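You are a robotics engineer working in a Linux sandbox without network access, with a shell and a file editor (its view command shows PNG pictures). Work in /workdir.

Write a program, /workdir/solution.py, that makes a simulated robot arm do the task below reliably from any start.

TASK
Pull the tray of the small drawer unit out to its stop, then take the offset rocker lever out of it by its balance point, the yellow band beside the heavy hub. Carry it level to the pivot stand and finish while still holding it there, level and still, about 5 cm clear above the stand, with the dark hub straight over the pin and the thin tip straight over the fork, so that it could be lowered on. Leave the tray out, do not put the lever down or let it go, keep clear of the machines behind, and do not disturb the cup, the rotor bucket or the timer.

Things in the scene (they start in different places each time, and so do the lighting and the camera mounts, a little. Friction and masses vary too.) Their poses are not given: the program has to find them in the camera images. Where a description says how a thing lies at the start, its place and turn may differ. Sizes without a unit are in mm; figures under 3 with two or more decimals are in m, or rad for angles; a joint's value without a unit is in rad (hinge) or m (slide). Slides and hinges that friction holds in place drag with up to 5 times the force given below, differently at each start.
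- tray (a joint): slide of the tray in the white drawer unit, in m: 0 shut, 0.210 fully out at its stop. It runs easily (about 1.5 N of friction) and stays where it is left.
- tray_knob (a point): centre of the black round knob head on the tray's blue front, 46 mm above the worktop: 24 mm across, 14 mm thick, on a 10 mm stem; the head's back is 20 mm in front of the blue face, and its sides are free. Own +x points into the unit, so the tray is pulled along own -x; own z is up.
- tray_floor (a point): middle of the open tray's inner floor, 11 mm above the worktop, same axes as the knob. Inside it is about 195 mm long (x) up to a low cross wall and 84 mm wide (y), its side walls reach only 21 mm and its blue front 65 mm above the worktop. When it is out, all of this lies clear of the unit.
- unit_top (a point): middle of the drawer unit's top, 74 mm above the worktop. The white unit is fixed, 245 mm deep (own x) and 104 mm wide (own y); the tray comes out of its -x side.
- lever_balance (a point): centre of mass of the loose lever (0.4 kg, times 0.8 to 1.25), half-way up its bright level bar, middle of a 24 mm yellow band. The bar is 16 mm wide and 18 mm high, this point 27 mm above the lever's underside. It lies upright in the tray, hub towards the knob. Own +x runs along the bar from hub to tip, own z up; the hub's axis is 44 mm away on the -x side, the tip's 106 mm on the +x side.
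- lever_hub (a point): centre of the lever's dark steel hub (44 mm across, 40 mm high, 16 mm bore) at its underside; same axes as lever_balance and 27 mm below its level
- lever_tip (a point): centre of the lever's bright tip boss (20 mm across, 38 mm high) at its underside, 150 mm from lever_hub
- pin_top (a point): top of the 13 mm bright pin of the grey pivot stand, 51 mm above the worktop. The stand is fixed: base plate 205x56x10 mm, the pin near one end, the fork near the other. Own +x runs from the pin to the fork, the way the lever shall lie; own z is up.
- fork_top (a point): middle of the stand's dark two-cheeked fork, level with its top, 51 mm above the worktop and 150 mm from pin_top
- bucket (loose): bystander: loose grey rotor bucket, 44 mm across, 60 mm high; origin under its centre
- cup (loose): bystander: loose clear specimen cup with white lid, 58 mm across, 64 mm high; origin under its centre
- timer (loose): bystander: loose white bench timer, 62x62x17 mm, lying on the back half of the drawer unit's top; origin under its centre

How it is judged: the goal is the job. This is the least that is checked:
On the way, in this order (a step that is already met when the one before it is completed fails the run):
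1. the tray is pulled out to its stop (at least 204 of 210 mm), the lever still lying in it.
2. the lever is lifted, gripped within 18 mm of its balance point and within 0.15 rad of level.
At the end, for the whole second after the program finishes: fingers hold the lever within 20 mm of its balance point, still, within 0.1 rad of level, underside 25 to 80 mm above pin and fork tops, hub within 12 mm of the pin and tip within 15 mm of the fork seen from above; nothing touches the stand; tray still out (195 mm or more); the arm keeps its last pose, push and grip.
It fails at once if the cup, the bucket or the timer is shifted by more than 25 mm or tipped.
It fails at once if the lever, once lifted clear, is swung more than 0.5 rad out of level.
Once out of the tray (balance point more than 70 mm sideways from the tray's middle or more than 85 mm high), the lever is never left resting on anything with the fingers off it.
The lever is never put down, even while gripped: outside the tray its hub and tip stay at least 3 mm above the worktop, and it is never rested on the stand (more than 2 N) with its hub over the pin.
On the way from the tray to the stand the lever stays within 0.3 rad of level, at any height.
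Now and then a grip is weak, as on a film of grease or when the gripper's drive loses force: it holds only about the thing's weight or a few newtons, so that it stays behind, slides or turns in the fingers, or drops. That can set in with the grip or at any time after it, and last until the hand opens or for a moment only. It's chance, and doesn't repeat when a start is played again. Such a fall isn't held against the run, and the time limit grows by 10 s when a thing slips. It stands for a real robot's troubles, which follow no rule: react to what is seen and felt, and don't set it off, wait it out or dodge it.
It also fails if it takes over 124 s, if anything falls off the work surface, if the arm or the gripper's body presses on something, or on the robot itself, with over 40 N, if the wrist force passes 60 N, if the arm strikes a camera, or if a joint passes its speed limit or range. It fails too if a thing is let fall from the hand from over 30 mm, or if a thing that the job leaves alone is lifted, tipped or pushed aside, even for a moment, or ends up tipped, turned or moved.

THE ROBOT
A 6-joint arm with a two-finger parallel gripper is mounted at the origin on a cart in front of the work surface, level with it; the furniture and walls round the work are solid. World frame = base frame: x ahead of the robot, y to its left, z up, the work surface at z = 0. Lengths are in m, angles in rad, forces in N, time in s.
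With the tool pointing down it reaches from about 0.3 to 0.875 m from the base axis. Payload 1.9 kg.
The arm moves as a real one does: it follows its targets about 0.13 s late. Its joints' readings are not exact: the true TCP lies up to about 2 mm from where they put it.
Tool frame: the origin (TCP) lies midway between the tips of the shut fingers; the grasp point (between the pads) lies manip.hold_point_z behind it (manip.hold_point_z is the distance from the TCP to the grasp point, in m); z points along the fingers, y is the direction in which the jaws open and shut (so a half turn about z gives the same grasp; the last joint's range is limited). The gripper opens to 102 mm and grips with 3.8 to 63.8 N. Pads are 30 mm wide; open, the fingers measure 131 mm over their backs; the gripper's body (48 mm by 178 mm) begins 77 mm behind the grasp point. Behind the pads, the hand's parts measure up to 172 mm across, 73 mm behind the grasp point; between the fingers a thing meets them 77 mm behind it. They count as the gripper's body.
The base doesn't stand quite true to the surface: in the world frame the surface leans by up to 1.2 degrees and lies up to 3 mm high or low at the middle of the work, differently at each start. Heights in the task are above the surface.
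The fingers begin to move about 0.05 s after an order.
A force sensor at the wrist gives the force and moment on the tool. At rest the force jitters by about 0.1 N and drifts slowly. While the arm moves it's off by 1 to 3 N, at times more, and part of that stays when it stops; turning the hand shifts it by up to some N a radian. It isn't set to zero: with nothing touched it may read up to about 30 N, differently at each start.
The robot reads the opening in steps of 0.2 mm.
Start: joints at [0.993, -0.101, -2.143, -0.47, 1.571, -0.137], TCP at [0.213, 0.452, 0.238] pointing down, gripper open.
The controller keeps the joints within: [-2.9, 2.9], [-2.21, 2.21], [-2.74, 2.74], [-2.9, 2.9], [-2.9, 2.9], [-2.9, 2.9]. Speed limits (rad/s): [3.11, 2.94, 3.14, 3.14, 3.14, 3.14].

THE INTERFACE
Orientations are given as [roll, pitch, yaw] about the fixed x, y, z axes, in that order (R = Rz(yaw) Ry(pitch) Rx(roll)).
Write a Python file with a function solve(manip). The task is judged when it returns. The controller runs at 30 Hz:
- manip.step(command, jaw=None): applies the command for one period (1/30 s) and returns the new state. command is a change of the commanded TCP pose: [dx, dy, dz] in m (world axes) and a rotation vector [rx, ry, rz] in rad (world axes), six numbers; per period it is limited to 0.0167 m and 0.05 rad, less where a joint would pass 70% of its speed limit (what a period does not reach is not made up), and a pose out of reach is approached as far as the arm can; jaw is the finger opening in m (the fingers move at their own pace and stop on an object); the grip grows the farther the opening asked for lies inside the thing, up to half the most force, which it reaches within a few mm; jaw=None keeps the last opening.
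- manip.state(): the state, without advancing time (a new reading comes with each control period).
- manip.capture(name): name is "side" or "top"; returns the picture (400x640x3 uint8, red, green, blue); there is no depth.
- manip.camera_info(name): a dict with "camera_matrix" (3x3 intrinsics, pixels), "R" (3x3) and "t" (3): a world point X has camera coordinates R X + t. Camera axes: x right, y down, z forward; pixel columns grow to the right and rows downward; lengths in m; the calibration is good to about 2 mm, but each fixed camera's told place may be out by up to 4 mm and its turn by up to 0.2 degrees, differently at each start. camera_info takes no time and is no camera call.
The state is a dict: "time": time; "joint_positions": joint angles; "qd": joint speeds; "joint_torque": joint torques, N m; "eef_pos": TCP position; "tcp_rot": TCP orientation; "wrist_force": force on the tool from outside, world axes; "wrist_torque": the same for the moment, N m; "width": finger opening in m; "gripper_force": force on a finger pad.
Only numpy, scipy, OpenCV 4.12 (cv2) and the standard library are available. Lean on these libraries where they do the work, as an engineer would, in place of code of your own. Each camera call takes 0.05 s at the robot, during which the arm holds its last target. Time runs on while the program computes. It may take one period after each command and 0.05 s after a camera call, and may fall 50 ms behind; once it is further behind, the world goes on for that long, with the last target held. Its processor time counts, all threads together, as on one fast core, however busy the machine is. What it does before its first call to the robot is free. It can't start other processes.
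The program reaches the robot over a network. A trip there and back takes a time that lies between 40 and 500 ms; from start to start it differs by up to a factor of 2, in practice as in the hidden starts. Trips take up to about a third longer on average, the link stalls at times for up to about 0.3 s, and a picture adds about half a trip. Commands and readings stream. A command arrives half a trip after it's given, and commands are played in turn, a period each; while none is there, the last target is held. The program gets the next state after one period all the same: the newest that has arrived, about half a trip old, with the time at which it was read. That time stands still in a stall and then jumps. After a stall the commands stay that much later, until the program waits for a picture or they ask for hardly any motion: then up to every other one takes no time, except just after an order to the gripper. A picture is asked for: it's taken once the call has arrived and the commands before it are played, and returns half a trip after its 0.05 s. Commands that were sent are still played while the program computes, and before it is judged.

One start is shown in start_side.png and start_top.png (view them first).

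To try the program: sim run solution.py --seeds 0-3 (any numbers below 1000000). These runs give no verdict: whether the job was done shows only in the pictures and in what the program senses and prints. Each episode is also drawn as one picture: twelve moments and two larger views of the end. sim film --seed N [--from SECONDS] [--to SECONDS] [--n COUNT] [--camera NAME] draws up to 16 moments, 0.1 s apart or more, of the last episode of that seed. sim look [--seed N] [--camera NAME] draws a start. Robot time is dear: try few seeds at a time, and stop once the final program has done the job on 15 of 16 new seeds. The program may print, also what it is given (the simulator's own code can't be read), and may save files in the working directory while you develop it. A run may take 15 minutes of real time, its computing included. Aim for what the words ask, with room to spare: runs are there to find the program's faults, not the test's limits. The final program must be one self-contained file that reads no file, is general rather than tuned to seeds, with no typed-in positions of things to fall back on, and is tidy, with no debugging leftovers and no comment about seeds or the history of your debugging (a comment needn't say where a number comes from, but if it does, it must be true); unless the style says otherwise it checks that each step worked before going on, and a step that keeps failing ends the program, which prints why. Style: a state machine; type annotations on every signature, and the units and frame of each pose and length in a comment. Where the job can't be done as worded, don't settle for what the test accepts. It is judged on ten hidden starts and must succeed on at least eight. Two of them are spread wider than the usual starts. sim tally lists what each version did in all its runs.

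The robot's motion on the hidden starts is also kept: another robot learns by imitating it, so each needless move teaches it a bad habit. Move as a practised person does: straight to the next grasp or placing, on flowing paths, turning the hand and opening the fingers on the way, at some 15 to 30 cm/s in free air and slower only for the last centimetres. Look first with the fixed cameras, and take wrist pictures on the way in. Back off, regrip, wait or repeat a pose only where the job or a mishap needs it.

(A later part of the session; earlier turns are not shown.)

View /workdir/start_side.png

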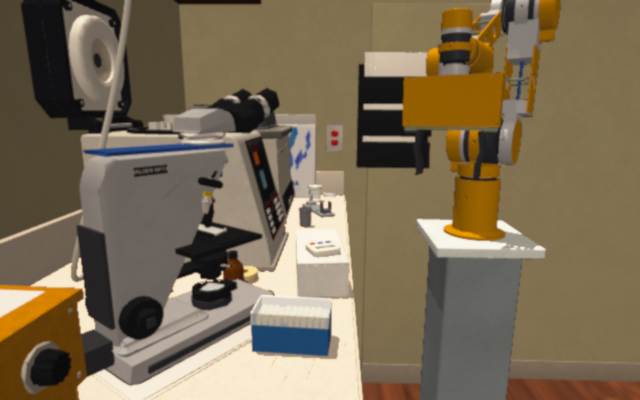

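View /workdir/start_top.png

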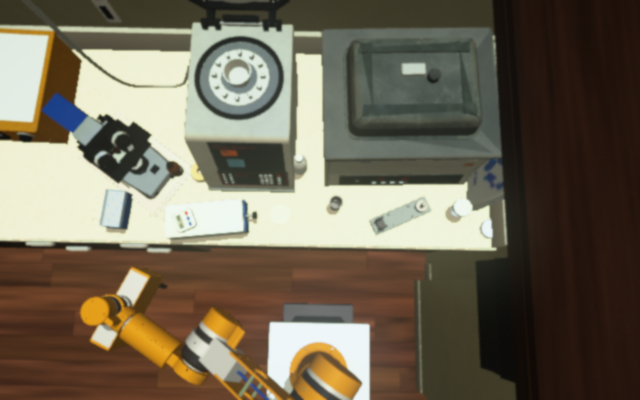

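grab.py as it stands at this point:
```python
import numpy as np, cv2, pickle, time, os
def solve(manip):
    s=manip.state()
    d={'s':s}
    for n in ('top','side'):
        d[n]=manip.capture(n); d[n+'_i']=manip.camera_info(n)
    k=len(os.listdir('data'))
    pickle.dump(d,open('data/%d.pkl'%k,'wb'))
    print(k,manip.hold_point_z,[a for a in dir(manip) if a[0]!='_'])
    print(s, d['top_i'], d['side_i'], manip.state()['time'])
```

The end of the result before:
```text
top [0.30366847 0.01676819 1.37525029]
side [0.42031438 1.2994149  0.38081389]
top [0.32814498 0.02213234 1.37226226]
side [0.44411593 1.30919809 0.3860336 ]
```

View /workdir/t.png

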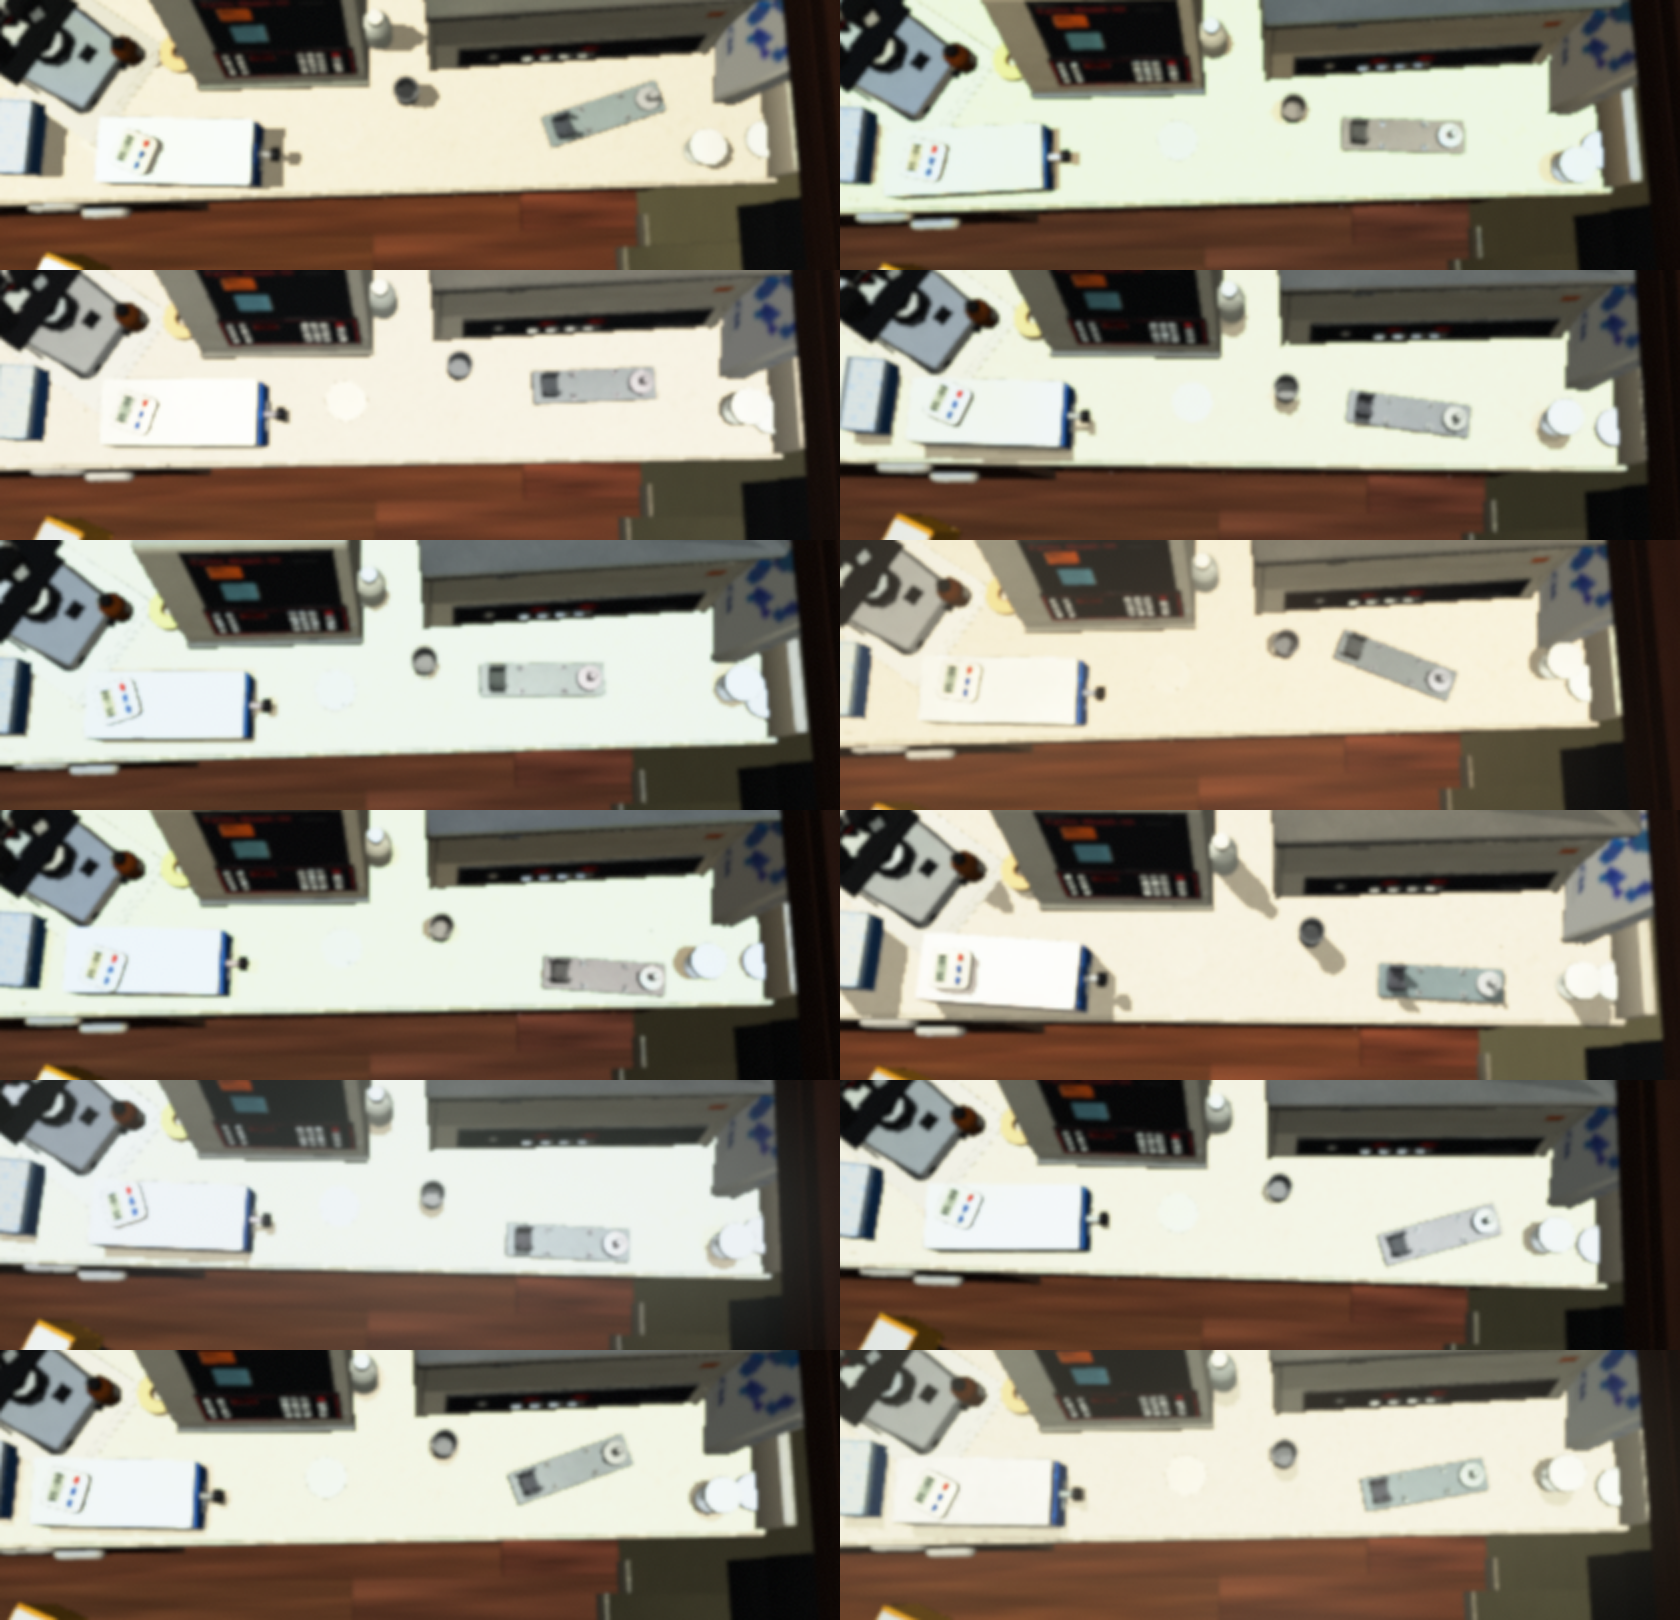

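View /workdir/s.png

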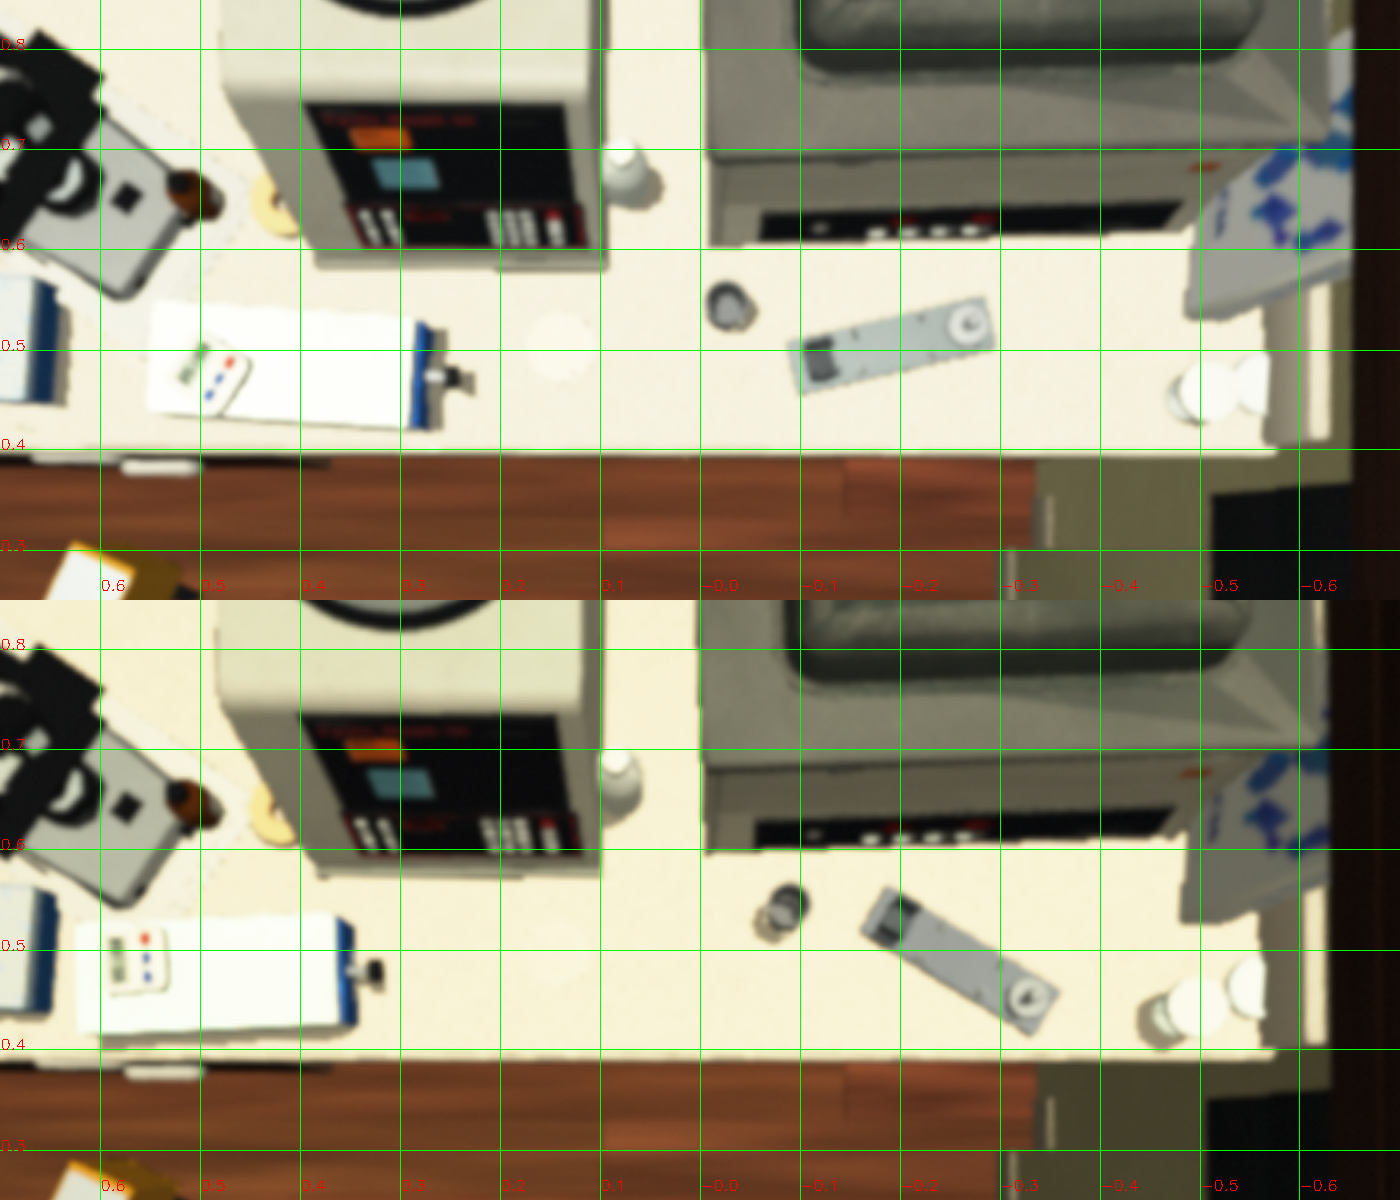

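```bash
cd /workdir; cat > explore.py <<'E'
import numpy as np, cv2, pickle
from scipy.spatial.transform import Rotation as Ro
def solve(m):
    s=m.state(); P=[s['eef_pos'].copy()]; R=[Ro.from_euler('xyz',s['tcp_rot'])]
    log=[]; pics=[]; tag=['']
    def step(p,r,jaw=None):
        s=m.step(np.r_[p-P[0],(r*R[0].inv()).as_rotvec()],jaw); P[0]=p;R[0]=r
        log.append(dict(s,cmd=p.copy(),tag=tag[0],jaw=jaw)); return s
    def go(p,r,T,jaw=None):
        p0,r0=P[0].copy(),R[0]; v=(r*r0.inv()).as_rotvec(); n=int(T*30)
        for i in range(1,n+1):
            u=i/n;u=u*u*(3-2*u); s=step(p0+(p-p0)*u,Ro.from_rotvec(v*u)*r0,jaw)
        return s
    def cap():
        pics.append({n:(m.capture(n),m.camera_info(n)) for n in('top','side')}|{'s':m.state()})
    yaw=np.pi/2-.065; ax=np.array([np.cos(yaw),np.sin(yaw),0]); lat=np.array([-ax[1],ax[0],0]); Z=np.array([0,0,1.])
    r=Ro.from_euler('z',yaw)*Ro.from_euler('y',-.35)*Ro.from_euler('x',np.pi)
    tz=r.apply([0,0,1]); print(tz)
    k=np.array([.4674,.2393,.046]); g=k+tz*.0115
    tag[0]='app'; go(g-tz*.1,r,2,.05); go(g,r,1); go(g,r,.6); cap()
    for j in (.028,.026,.025,.024,.023,.022,.021,.020,.022):
        tag[0]='jaw%.3f'%j; go(g,r,.7,j)
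    for n,d in (('l+',lat),('l-',-lat),('z+',Z),('z-',-Z)):
        tag[0]=n; go(g+d*.0015,r,.3); go(g+d*.0015,r,.8)
    tag[0]='0';go(g,r,.5)
    for d in (.05,.1,.15,.2,.208,.211,.214):
        tag[0]='pull%.3f'%d; go(g-ax*d,r,.8); s=go(P[0],r,.7)
        if np.linalg.norm(s['wrist_force']-log[0]['wrist_force'])>30: break
    cap()
    tag[0]='open';go(P[0],r,.6,.05); go(P[0]+Z*.08,r,.8); cap()
    go(P[0]-ax*.2+Z*.05-np.array([.05,0,0]),r,1.2); cap()
    pickle.dump((log,pics),open('data/explore.pk','wb'))
E
sim run explore.py --seeds 0; python3 -c "
import pickle,numpy as np,cv2
np.set_printoptions(precision=2,suppress=True,linewidth=200)
log,pics=pickle.load(open('data/explore.pk','rb'))
f0=log[0]['wrist_force']
for a,b in zip(log,log[1:]+[{'tag':0}]):
    if a['tag']!=b['tag']: print(a['tag'],round(a['time'],2),(a['eef_pos']-a['cmd'])*1e3,a['wrist_force']-f0,a['wrist_torque']-log[0]['wrist_torque'],a['width'],round(a['gripper_force'],1))
cv2.imwrite('t.png',np.vstack([np.hstack([cv2.resize(p['top'][0][130:280,130:400,::-1],None,fx=3,fy=3,interpolation=2),cv2.resize(p['side'][0][150:300,230:450,::-1],None,fx=3,fy=3,interpolation=2)]) for p in pics]))
"; ls pics
```

View /workdir/t.png

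```text
seed 0: stopped at 8.70 s: the force at the wrist passed 60 N (8.7 s)
  peaks (forces smoothed over 0.04 s; joint_speed as a share of its limit): {'wrist_N': 60.37, 'joint_speed': 0.3}
  printed:
    [ 0.02227267  0.34217369 -0.93937271]
seed 0 drawn, picture: /workdir/pics/film_3_0.png
1 run
film_3_0.png
look_1.png
look_10.png
look_11.png
look_12.png
look_13.png
look_2.png
look_3.png
look_4.png
look_5.png
look_6.png
look_7.png
look_8.png
look_9.png
Traceback (most recent call last):
  File "<string>", line 4, in <module>
    log,pics=pickle.load(open('data/explore.pk','rb'))
                         ~~~~^^^^^^^^^^^^^^^^^^^^^^^^
FileNotFoundError: [Errno 2] No such file or directory: 'data/explore.pk'
```

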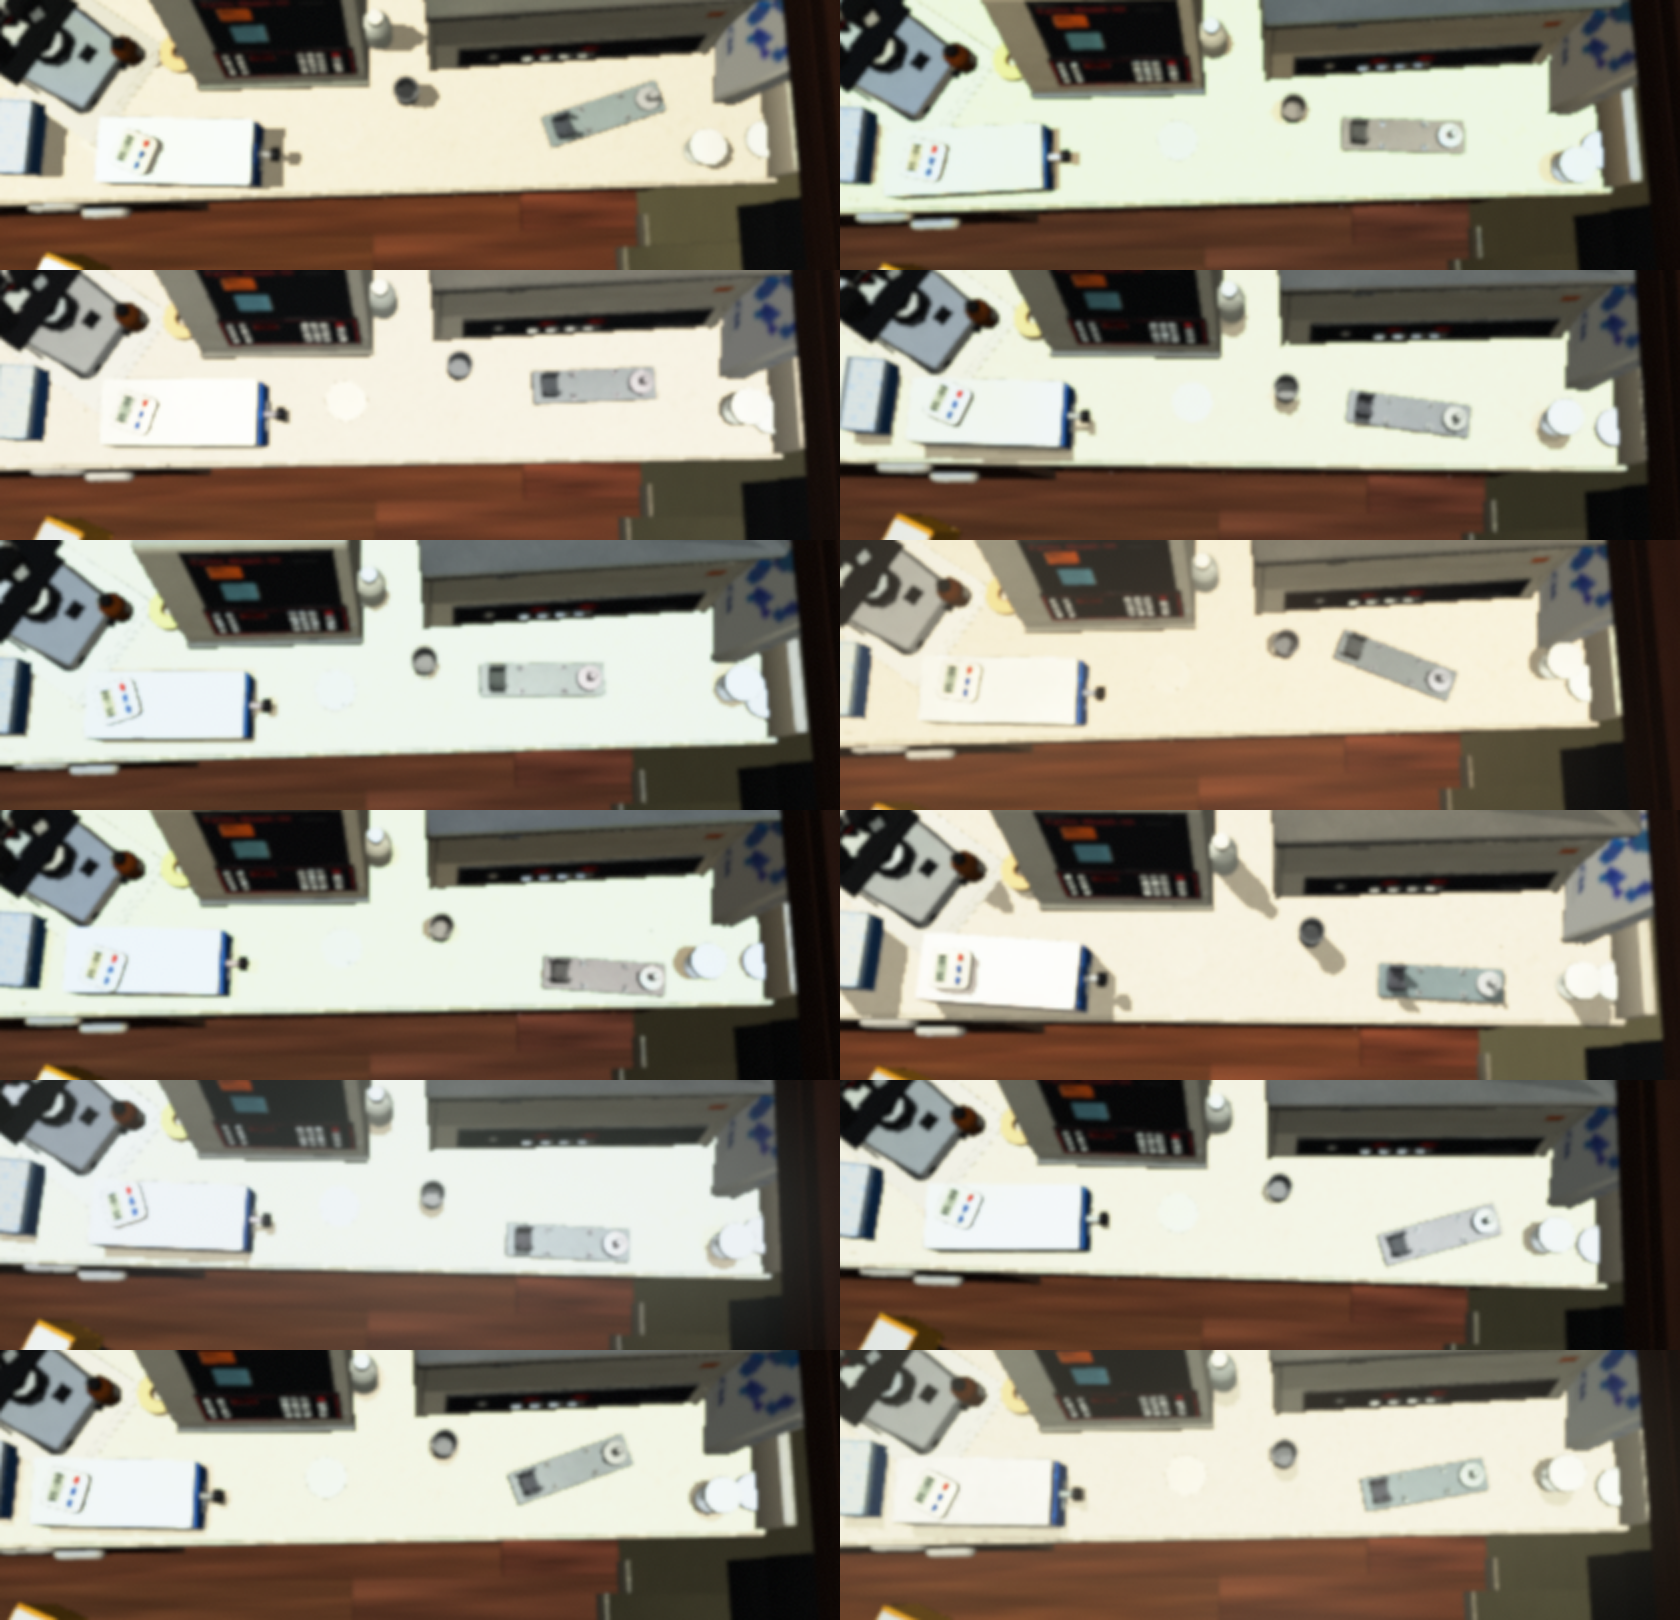

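View /workdir/pics/film_3_0.png

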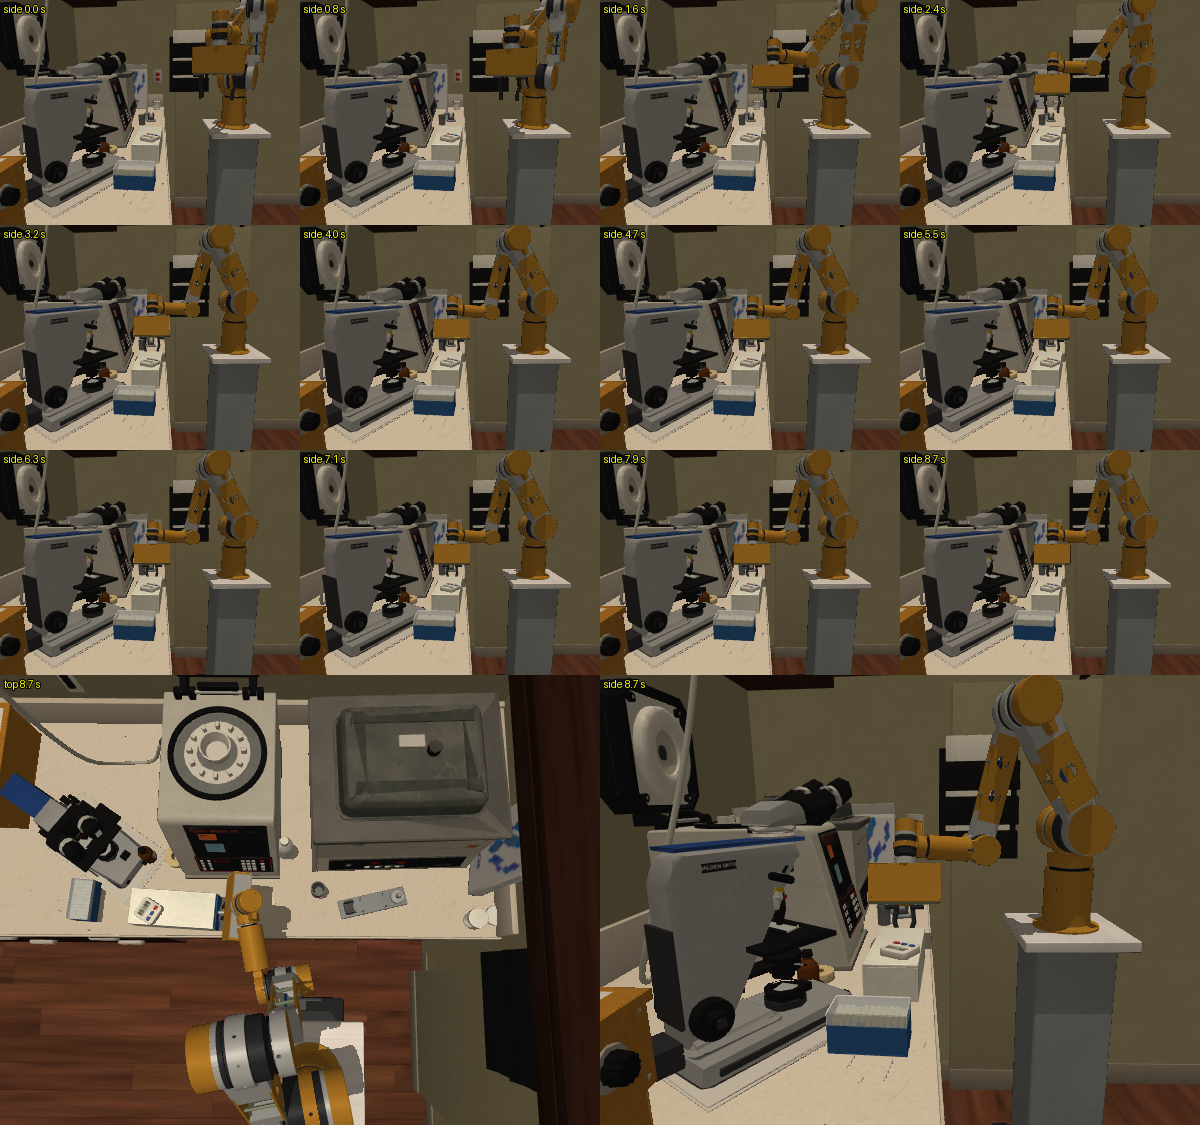

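```bash
cd /workdir; python3 - <<'E'
s=open('explore.py').read()
a=s.index("    for j in (.028"); b=s.index("    tag[0]='open'")
s=s[:a]+'''    f0=log[-1]['wrist_force'].copy()
    def save(): pickle.dump((log,pics),open('data/explore.pk','wb'))
    def relax(s):
        f=s['wrist_force']-f0; save()
        return lat*np.clip(f@lat/25000,-.001,.001)
    for j in (.032,.030,.028,.027,.026,.025,.024,.023,.022,.021):
        tag[0]='jaw%.3f'%j; s=go(g,r,.8,j)
        for _ in range(4):
            if abs((s['wrist_force']-f0)@lat)<6: break
            g=g+relax(s); tag[0]+='r'; s=go(g,r,.15); s=go(g,r,.7)
        if s['gripper_force']>12 and abs((s['wrist_force']-f0)@lat)<6: break
    print(g-k-tz*.0115)
    for n,d in (('l+',lat),('l-',-lat),('z+',Z),('z-',-Z)):
        tag[0]=n; go(g+d*.0007,r,.2); go(g+d*.0007,r,.8); save()
    tag[0]='0';go(g,r,.5)
    for d in (.02,.05,.08,.11,.14,.17,.2,.208,.210,.211,.212,.214):
        tag[0]='pull%.3f'%d; go(g-ax*d,r,.4); s=go(P[0],r,.7); g=g+relax(s)
        if (s['wrist_force']-f0)@ax>20: break
    print(g-k-tz*.0115)
    cap(); save()
'''+s[b:]
open('explore.py','w').write(s)
E
cat > show.py <<'E'
import pickle,numpy as np,cv2
np.set_printoptions(precision=2,suppress=True,linewidth=200)
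log,pics=pickle.load(open('data/explore.pk','rb'))
z=[l for l in log if l['tag']=='app'][-1]
for a,b in zip(log,log[1:]+[{'tag':0}]):
    if a['tag']!=b['tag']: print(a['tag'],round(a['time'],2),a['cmd']*1e3,(a['eef_pos']-a['cmd'])*1e3,a['wrist_force']-z['wrist_force'],a['wrist_torque']-z['wrist_torque'],round(a['width']*1e3,1),round(a['gripper_force'],1))
print(z['wrist_force']-log[0]['wrist_force'],z['joint_positions'])
cv2.imwrite('t.png',np.vstack([np.hstack([cv2.resize(p['top'][0][150:280,130:400,::-1],None,fx=3,fy=3,interpolation=2),cv2.resize(p['side'][0][150:280,230:450,::-1],None,fx=3,fy=3,interpolation=2)]) for p in pics]))
E
sim run explore.py --seeds 0; python3 show.py
```

View /workdir/t.png

```text
seed 0: ran (46.67 s, 0.06 s of it while the program computed)
  peaks (forces smoothed over 0.04 s; joint_speed as a share of its limit): {'wrist_N': 36.37, 'joint_speed': 0.3}
  printed:
    [ 0.02227267  0.34217369 -0.93937271]
    [-4.99159351e-03  3.24911291e-04  1.73472348e-18]
    [-9.64342874e-04  6.27707138e-05  1.73472348e-18]
seed 0 drawn, picture: /workdir/pics/film_4_0.png
1 run
app 3.33 [467.66 243.23  35.2 ] [-1.37 -1.09  3.29] [0. 0. 0.] [0. 0. 0.] 50.1 0.0
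jaw0.032 5.97 [467.66 243.23  35.2 ] [0.05 0.44 0.45] [-13.85  -2.68   7.23] [-0.14  2.61  0.98] 32.9 6.8
jaw0.032r 6.79 [467.11 243.27  35.2 ] [0.19 0.43 0.38] [-12.76  -3.38  11.4 ] [-0.01  2.4   0.87] 32.1 5.9
jaw0.032rr 7.58 [466.61 243.3   35.2 ] [0.65 0.39 0.39] [-11.42  -2.47   9.84] [0.06 2.14 0.79] 32.1 5.3
jaw0.032rrr 8.47 [466.16 243.33  35.2 ] [0.94 0.36 0.5 ] [-3.25  0.17  2.95] [0.07 0.52 0.2 ] 32.1 1.3
jaw0.030 9.28 [466.16 243.33  35.2 ] [-0.04  0.4   0.44] [-3.8  -0.37  3.34] [-0.01  0.65  0.23] 30.1 1.6
jaw0.028 10.11 [466.16 243.33  35.2 ] [-0.88  0.54  0.22] [-12.49  -4.12  10.35] [-0.19  2.3   0.87] 28.2 5.8
jaw0.028r 10.87 [465.68 243.36  35.2 ] [-0.45  0.49  0.25] [-9.62 -2.55  8.2 ] [-0.05  1.77  0.65] 28.2 4.4
jaw0.028rr 11.72 [465.3  243.39  35.2 ] [-0.18  0.47  0.33] [-4.53 -0.9   3.38] [-0.07  0.76  0.29] 28.0 1.9
jaw0.027 12.56 [465.3  243.39  35.2 ] [-0.47  0.49  0.26] [-14.07  -3.12   8.89] [-0.1   2.61  0.97] 27.2 6.7
jaw0.027r 13.37 [464.75 243.42  35.2 ] [-0.03  0.45  0.31] [-8.69 -1.43  4.12] [-0.1   1.54  0.58] 27.0 4.0
jaw0.027rr 14.22 [464.41 243.45  35.2 ] [0.26 0.42 0.35] [-6.04 -0.09  1.77] [-0.03  1.05  0.39] 27.0 2.7
jaw0.027rrr 15.07 [464.16 243.46  35.2 ] [0.43 0.35 0.57] [-2.81  1.04 -1.74] [-0.05  0.4   0.15] 27.0 1.1
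jaw0.026 15.88 [464.16 243.46  35.2 ] [0.02 0.39 0.57] [-6.82 -1.23  3.61] [-0.09  1.22  0.45] 26.1 3.1
jaw0.026r 16.68 [463.9  243.48  35.2 ] [0.24 0.36 0.6 ] [-4.86 -0.2   2.17] [-0.02  0.82  0.3 ] 26.1 2.1
jaw0.025 17.48 [463.9  243.48  35.2 ] [-0.12  0.43  0.51] [-11.06  -3.93   7.71] [-0.32  2.02  0.75] 25.1 5.1
jaw0.025r 18.31 [463.47 243.51  35.2 ] [0.21 0.4  0.57] [-6.93 -2.99  4.47] [-0.33  1.21  0.47] 25.1 3.0
jaw0.025rr 19.17 [463.2  243.53  35.2 ] [0.44 0.36 0.6 ] [-4.16 -1.23  1.93] [-0.18  0.7   0.26] 25.1 1.8
jaw0.024 19.98 [463.2  243.53  35.2 ] [0.05 0.38 0.55] [-6.78 -2.3   5.29] [-0.14  1.23  0.44] 24.2 3.1
jaw0.024r 20.8 [462.93 243.54  35.2 ] [0.2  0.37 0.57] [-4.51 -0.96  3.26] [-0.07  0.78  0.28] 24.0 2.0
jaw0.023 21.51 [462.93 243.54  35.2 ] [0.17 0.38 0.58] [-6.89 -2.08  5.32] [-0.17  1.24  0.48] 23.6 23.9
jaw0.023r 22.43 [462.66 243.56  35.2 ] [0.41 0.35 0.59] [-3.92 -0.42  2.85] [-0.04  0.72  0.31] 23.6 24.1
l+ 23.38 [461.97 243.61  35.2 ] [1.   0.3  0.68] [ 9.17  3.37 -8.14] [-0.03 -1.65 -0.59] 23.6 24.3
l- 24.45 [463.36 243.51  35.2 ] [-0.29  0.41  0.58] [-4.03 -4.07  3.85] [-0.61  0.75  0.27] 23.6 24.0
z+ 25.43 [462.66 243.56  35.9 ] [0.3  0.35 0.03] [  7.76   4.03 -11.97] [-0.22 -1.42 -0.51] 23.6 24.3
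z- 26.44 [462.66 243.56  34.5 ] [0.45 0.42 1.24] [-8.13 -6.58  9.11] [-0.72  1.48  0.53] 23.6 24.0
0 26.91 [462.66 243.56  35.2 ] [0.45 0.47 0.52] [-8.44 -6.36  9.05] [-0.67  1.55  0.55] 23.6 24.0
pull0.020 28.05 [461.37 223.6   35.2 ] [0.56 3.21 0.55] [  7.61   7.09 -11.82] [ 0.35 -1.39 -0.5 ] 23.6 24.3
pull0.050 29.05 [459.7  193.65  35.2 ] [ 1.49 21.85  0.44] [ 11.87   9.39 -13.26] [ 0.55 -2.14 -0.9 ] 23.6 24.4
pull0.080 30.15 [458.2  163.68  35.2 ] [ 0.02  3.33 -0.07] [  7.73   6.86 -16.82] [-0.01 -1.54 -0.53] 23.6 24.3
pull0.110 31.32 [456.54 133.73  35.2 ] [-0.04  5.56 -0.3 ] [ 11.47   6.65 -22.02] [-0.34 -2.13 -0.78] 23.6 24.4
pull0.140 32.42 [455.03 103.76  35.2 ] [-0.23  8.06 -0.6 ] [ 11.71   7.71 -21.66] [-0.19 -2.26 -0.9 ] 23.6 24.4
pull0.170 33.48 [453.53  73.79  35.2 ] [-0.6   7.6  -0.88] [ 13.09   8.19 -26.96] [-0.63 -2.47 -0.92] 23.6 24.4
pull0.200 34.59 [452.08  43.83  35.2 ] [-1.24  3.36 -1.2 ] [ 13.94   6.29 -31.58] [-1.07 -2.74 -0.95] 23.6 24.5
pull0.208 35.74 [452.1   35.81  35.2 ] [-1.8   3.03 -1.3 ] [ 15.86  12.03 -29.69] [ 0.01 -3.04 -1.1 ] 23.6 24.6
pull0.210 36.79 [452.57  33.77  35.2 ] [-2.26  5.07 -1.3 ] [ 13.31  19.88 -25.32] [ 1.67 -2.56 -1.01] 23.6 24.4
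open 43.08 [ 389.58 -165.81  165.2 ] [ 51.59 166.25 -41.87] [0.2  1.12 0.98] [ 0.02 -0.01  0.  ] 50.1 0.0
[-1.26 -0.52  0.77] [ 0.19  0.54 -2.35 -1.4   1.91 -1.3 ]
```

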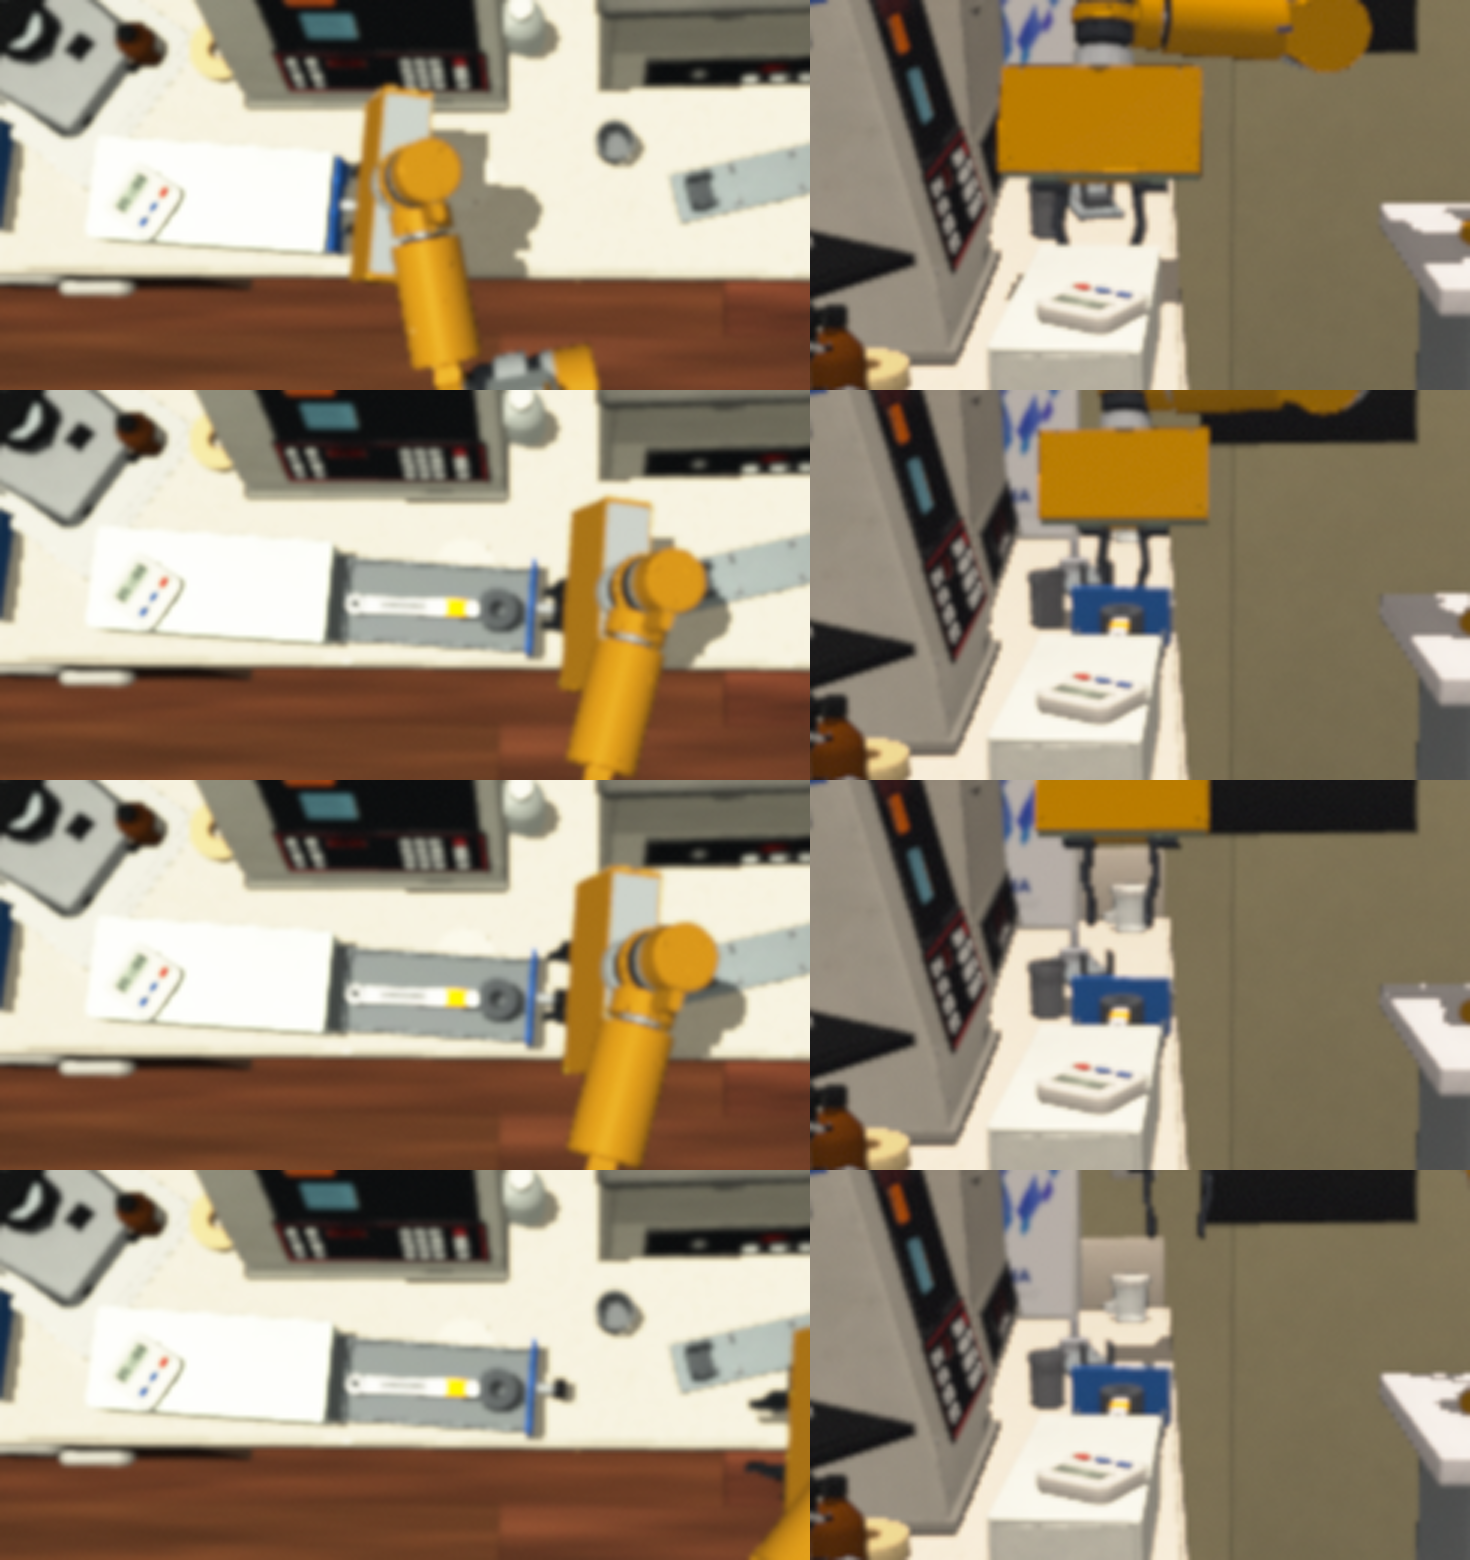

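```bash
cd /workdir; cat > grab.py <<'E'
import pickle, glob
def solve(manip):
    d={'s':manip.state()}
    for n in ('top','side'):
        d[n]=manip.capture(n); d[n+'_i']=manip.camera_info(n)
    k=len(glob.glob('data/*.pkl'))
    pickle.dump(d,open('data/%d.pkl'%k,'wb'))
    print(k,manip.state()['time'])
E
for s in 2 3 4 5 6 7 8 9 10 13; do sim run grab.py --seeds $s | sed -n 4p; done
cat > ov.py <<'E'
import pickle,numpy as np,cv2
from scipy.spatial.transform import Rotation as Ro
rows=[]
for k in (0,1,9,10):
    d=pickle.load(open(f'data/{k}.pkl','rb'));s=d['s'];R=Ro.from_euler('xyz',s['tcp_rot'])
    r=[]
    for n,(x0,y0) in (('top',(70,255)),('side',(390,65))):
        i=d[n+'_i'];im=cv2.resize(d[n][y0:y0+110,x0:x0+140,::-1],None,fx=4,fy=4,interpolation=2)
        for x in(-.024,.024):
            for y in(-.089,.089):
                for z in(-.0885,-.19):
                    p=i['camera_matrix']@(i['R']@(s['eef_pos']+R.apply([x,y,z]))+i['t']);p=(p[:2]/p[2]-[x0,y0]+.5)*4-.5
                    cv2.circle(im,tuple(np.round(p).astype(int)),2,(0,255,0),-1)
        r.append(im)
    r.append(cv2.resize(d['side'][190:300,260:400,::-1],None,fx=4,fy=4,interpolation=2))
    rows.append(np.hstack(r))
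cv2.imwrite('t.png',np.vstack(rows))
E
python3 ov.py
```

View /workdir/t.png

```text
    2 1.4917
    3 1.275
    4 1.375
    5 1.375
    6 1.45
    7 1.25
    8 1.45
    9 1.6
    10 1.3167
    11 1.0
```

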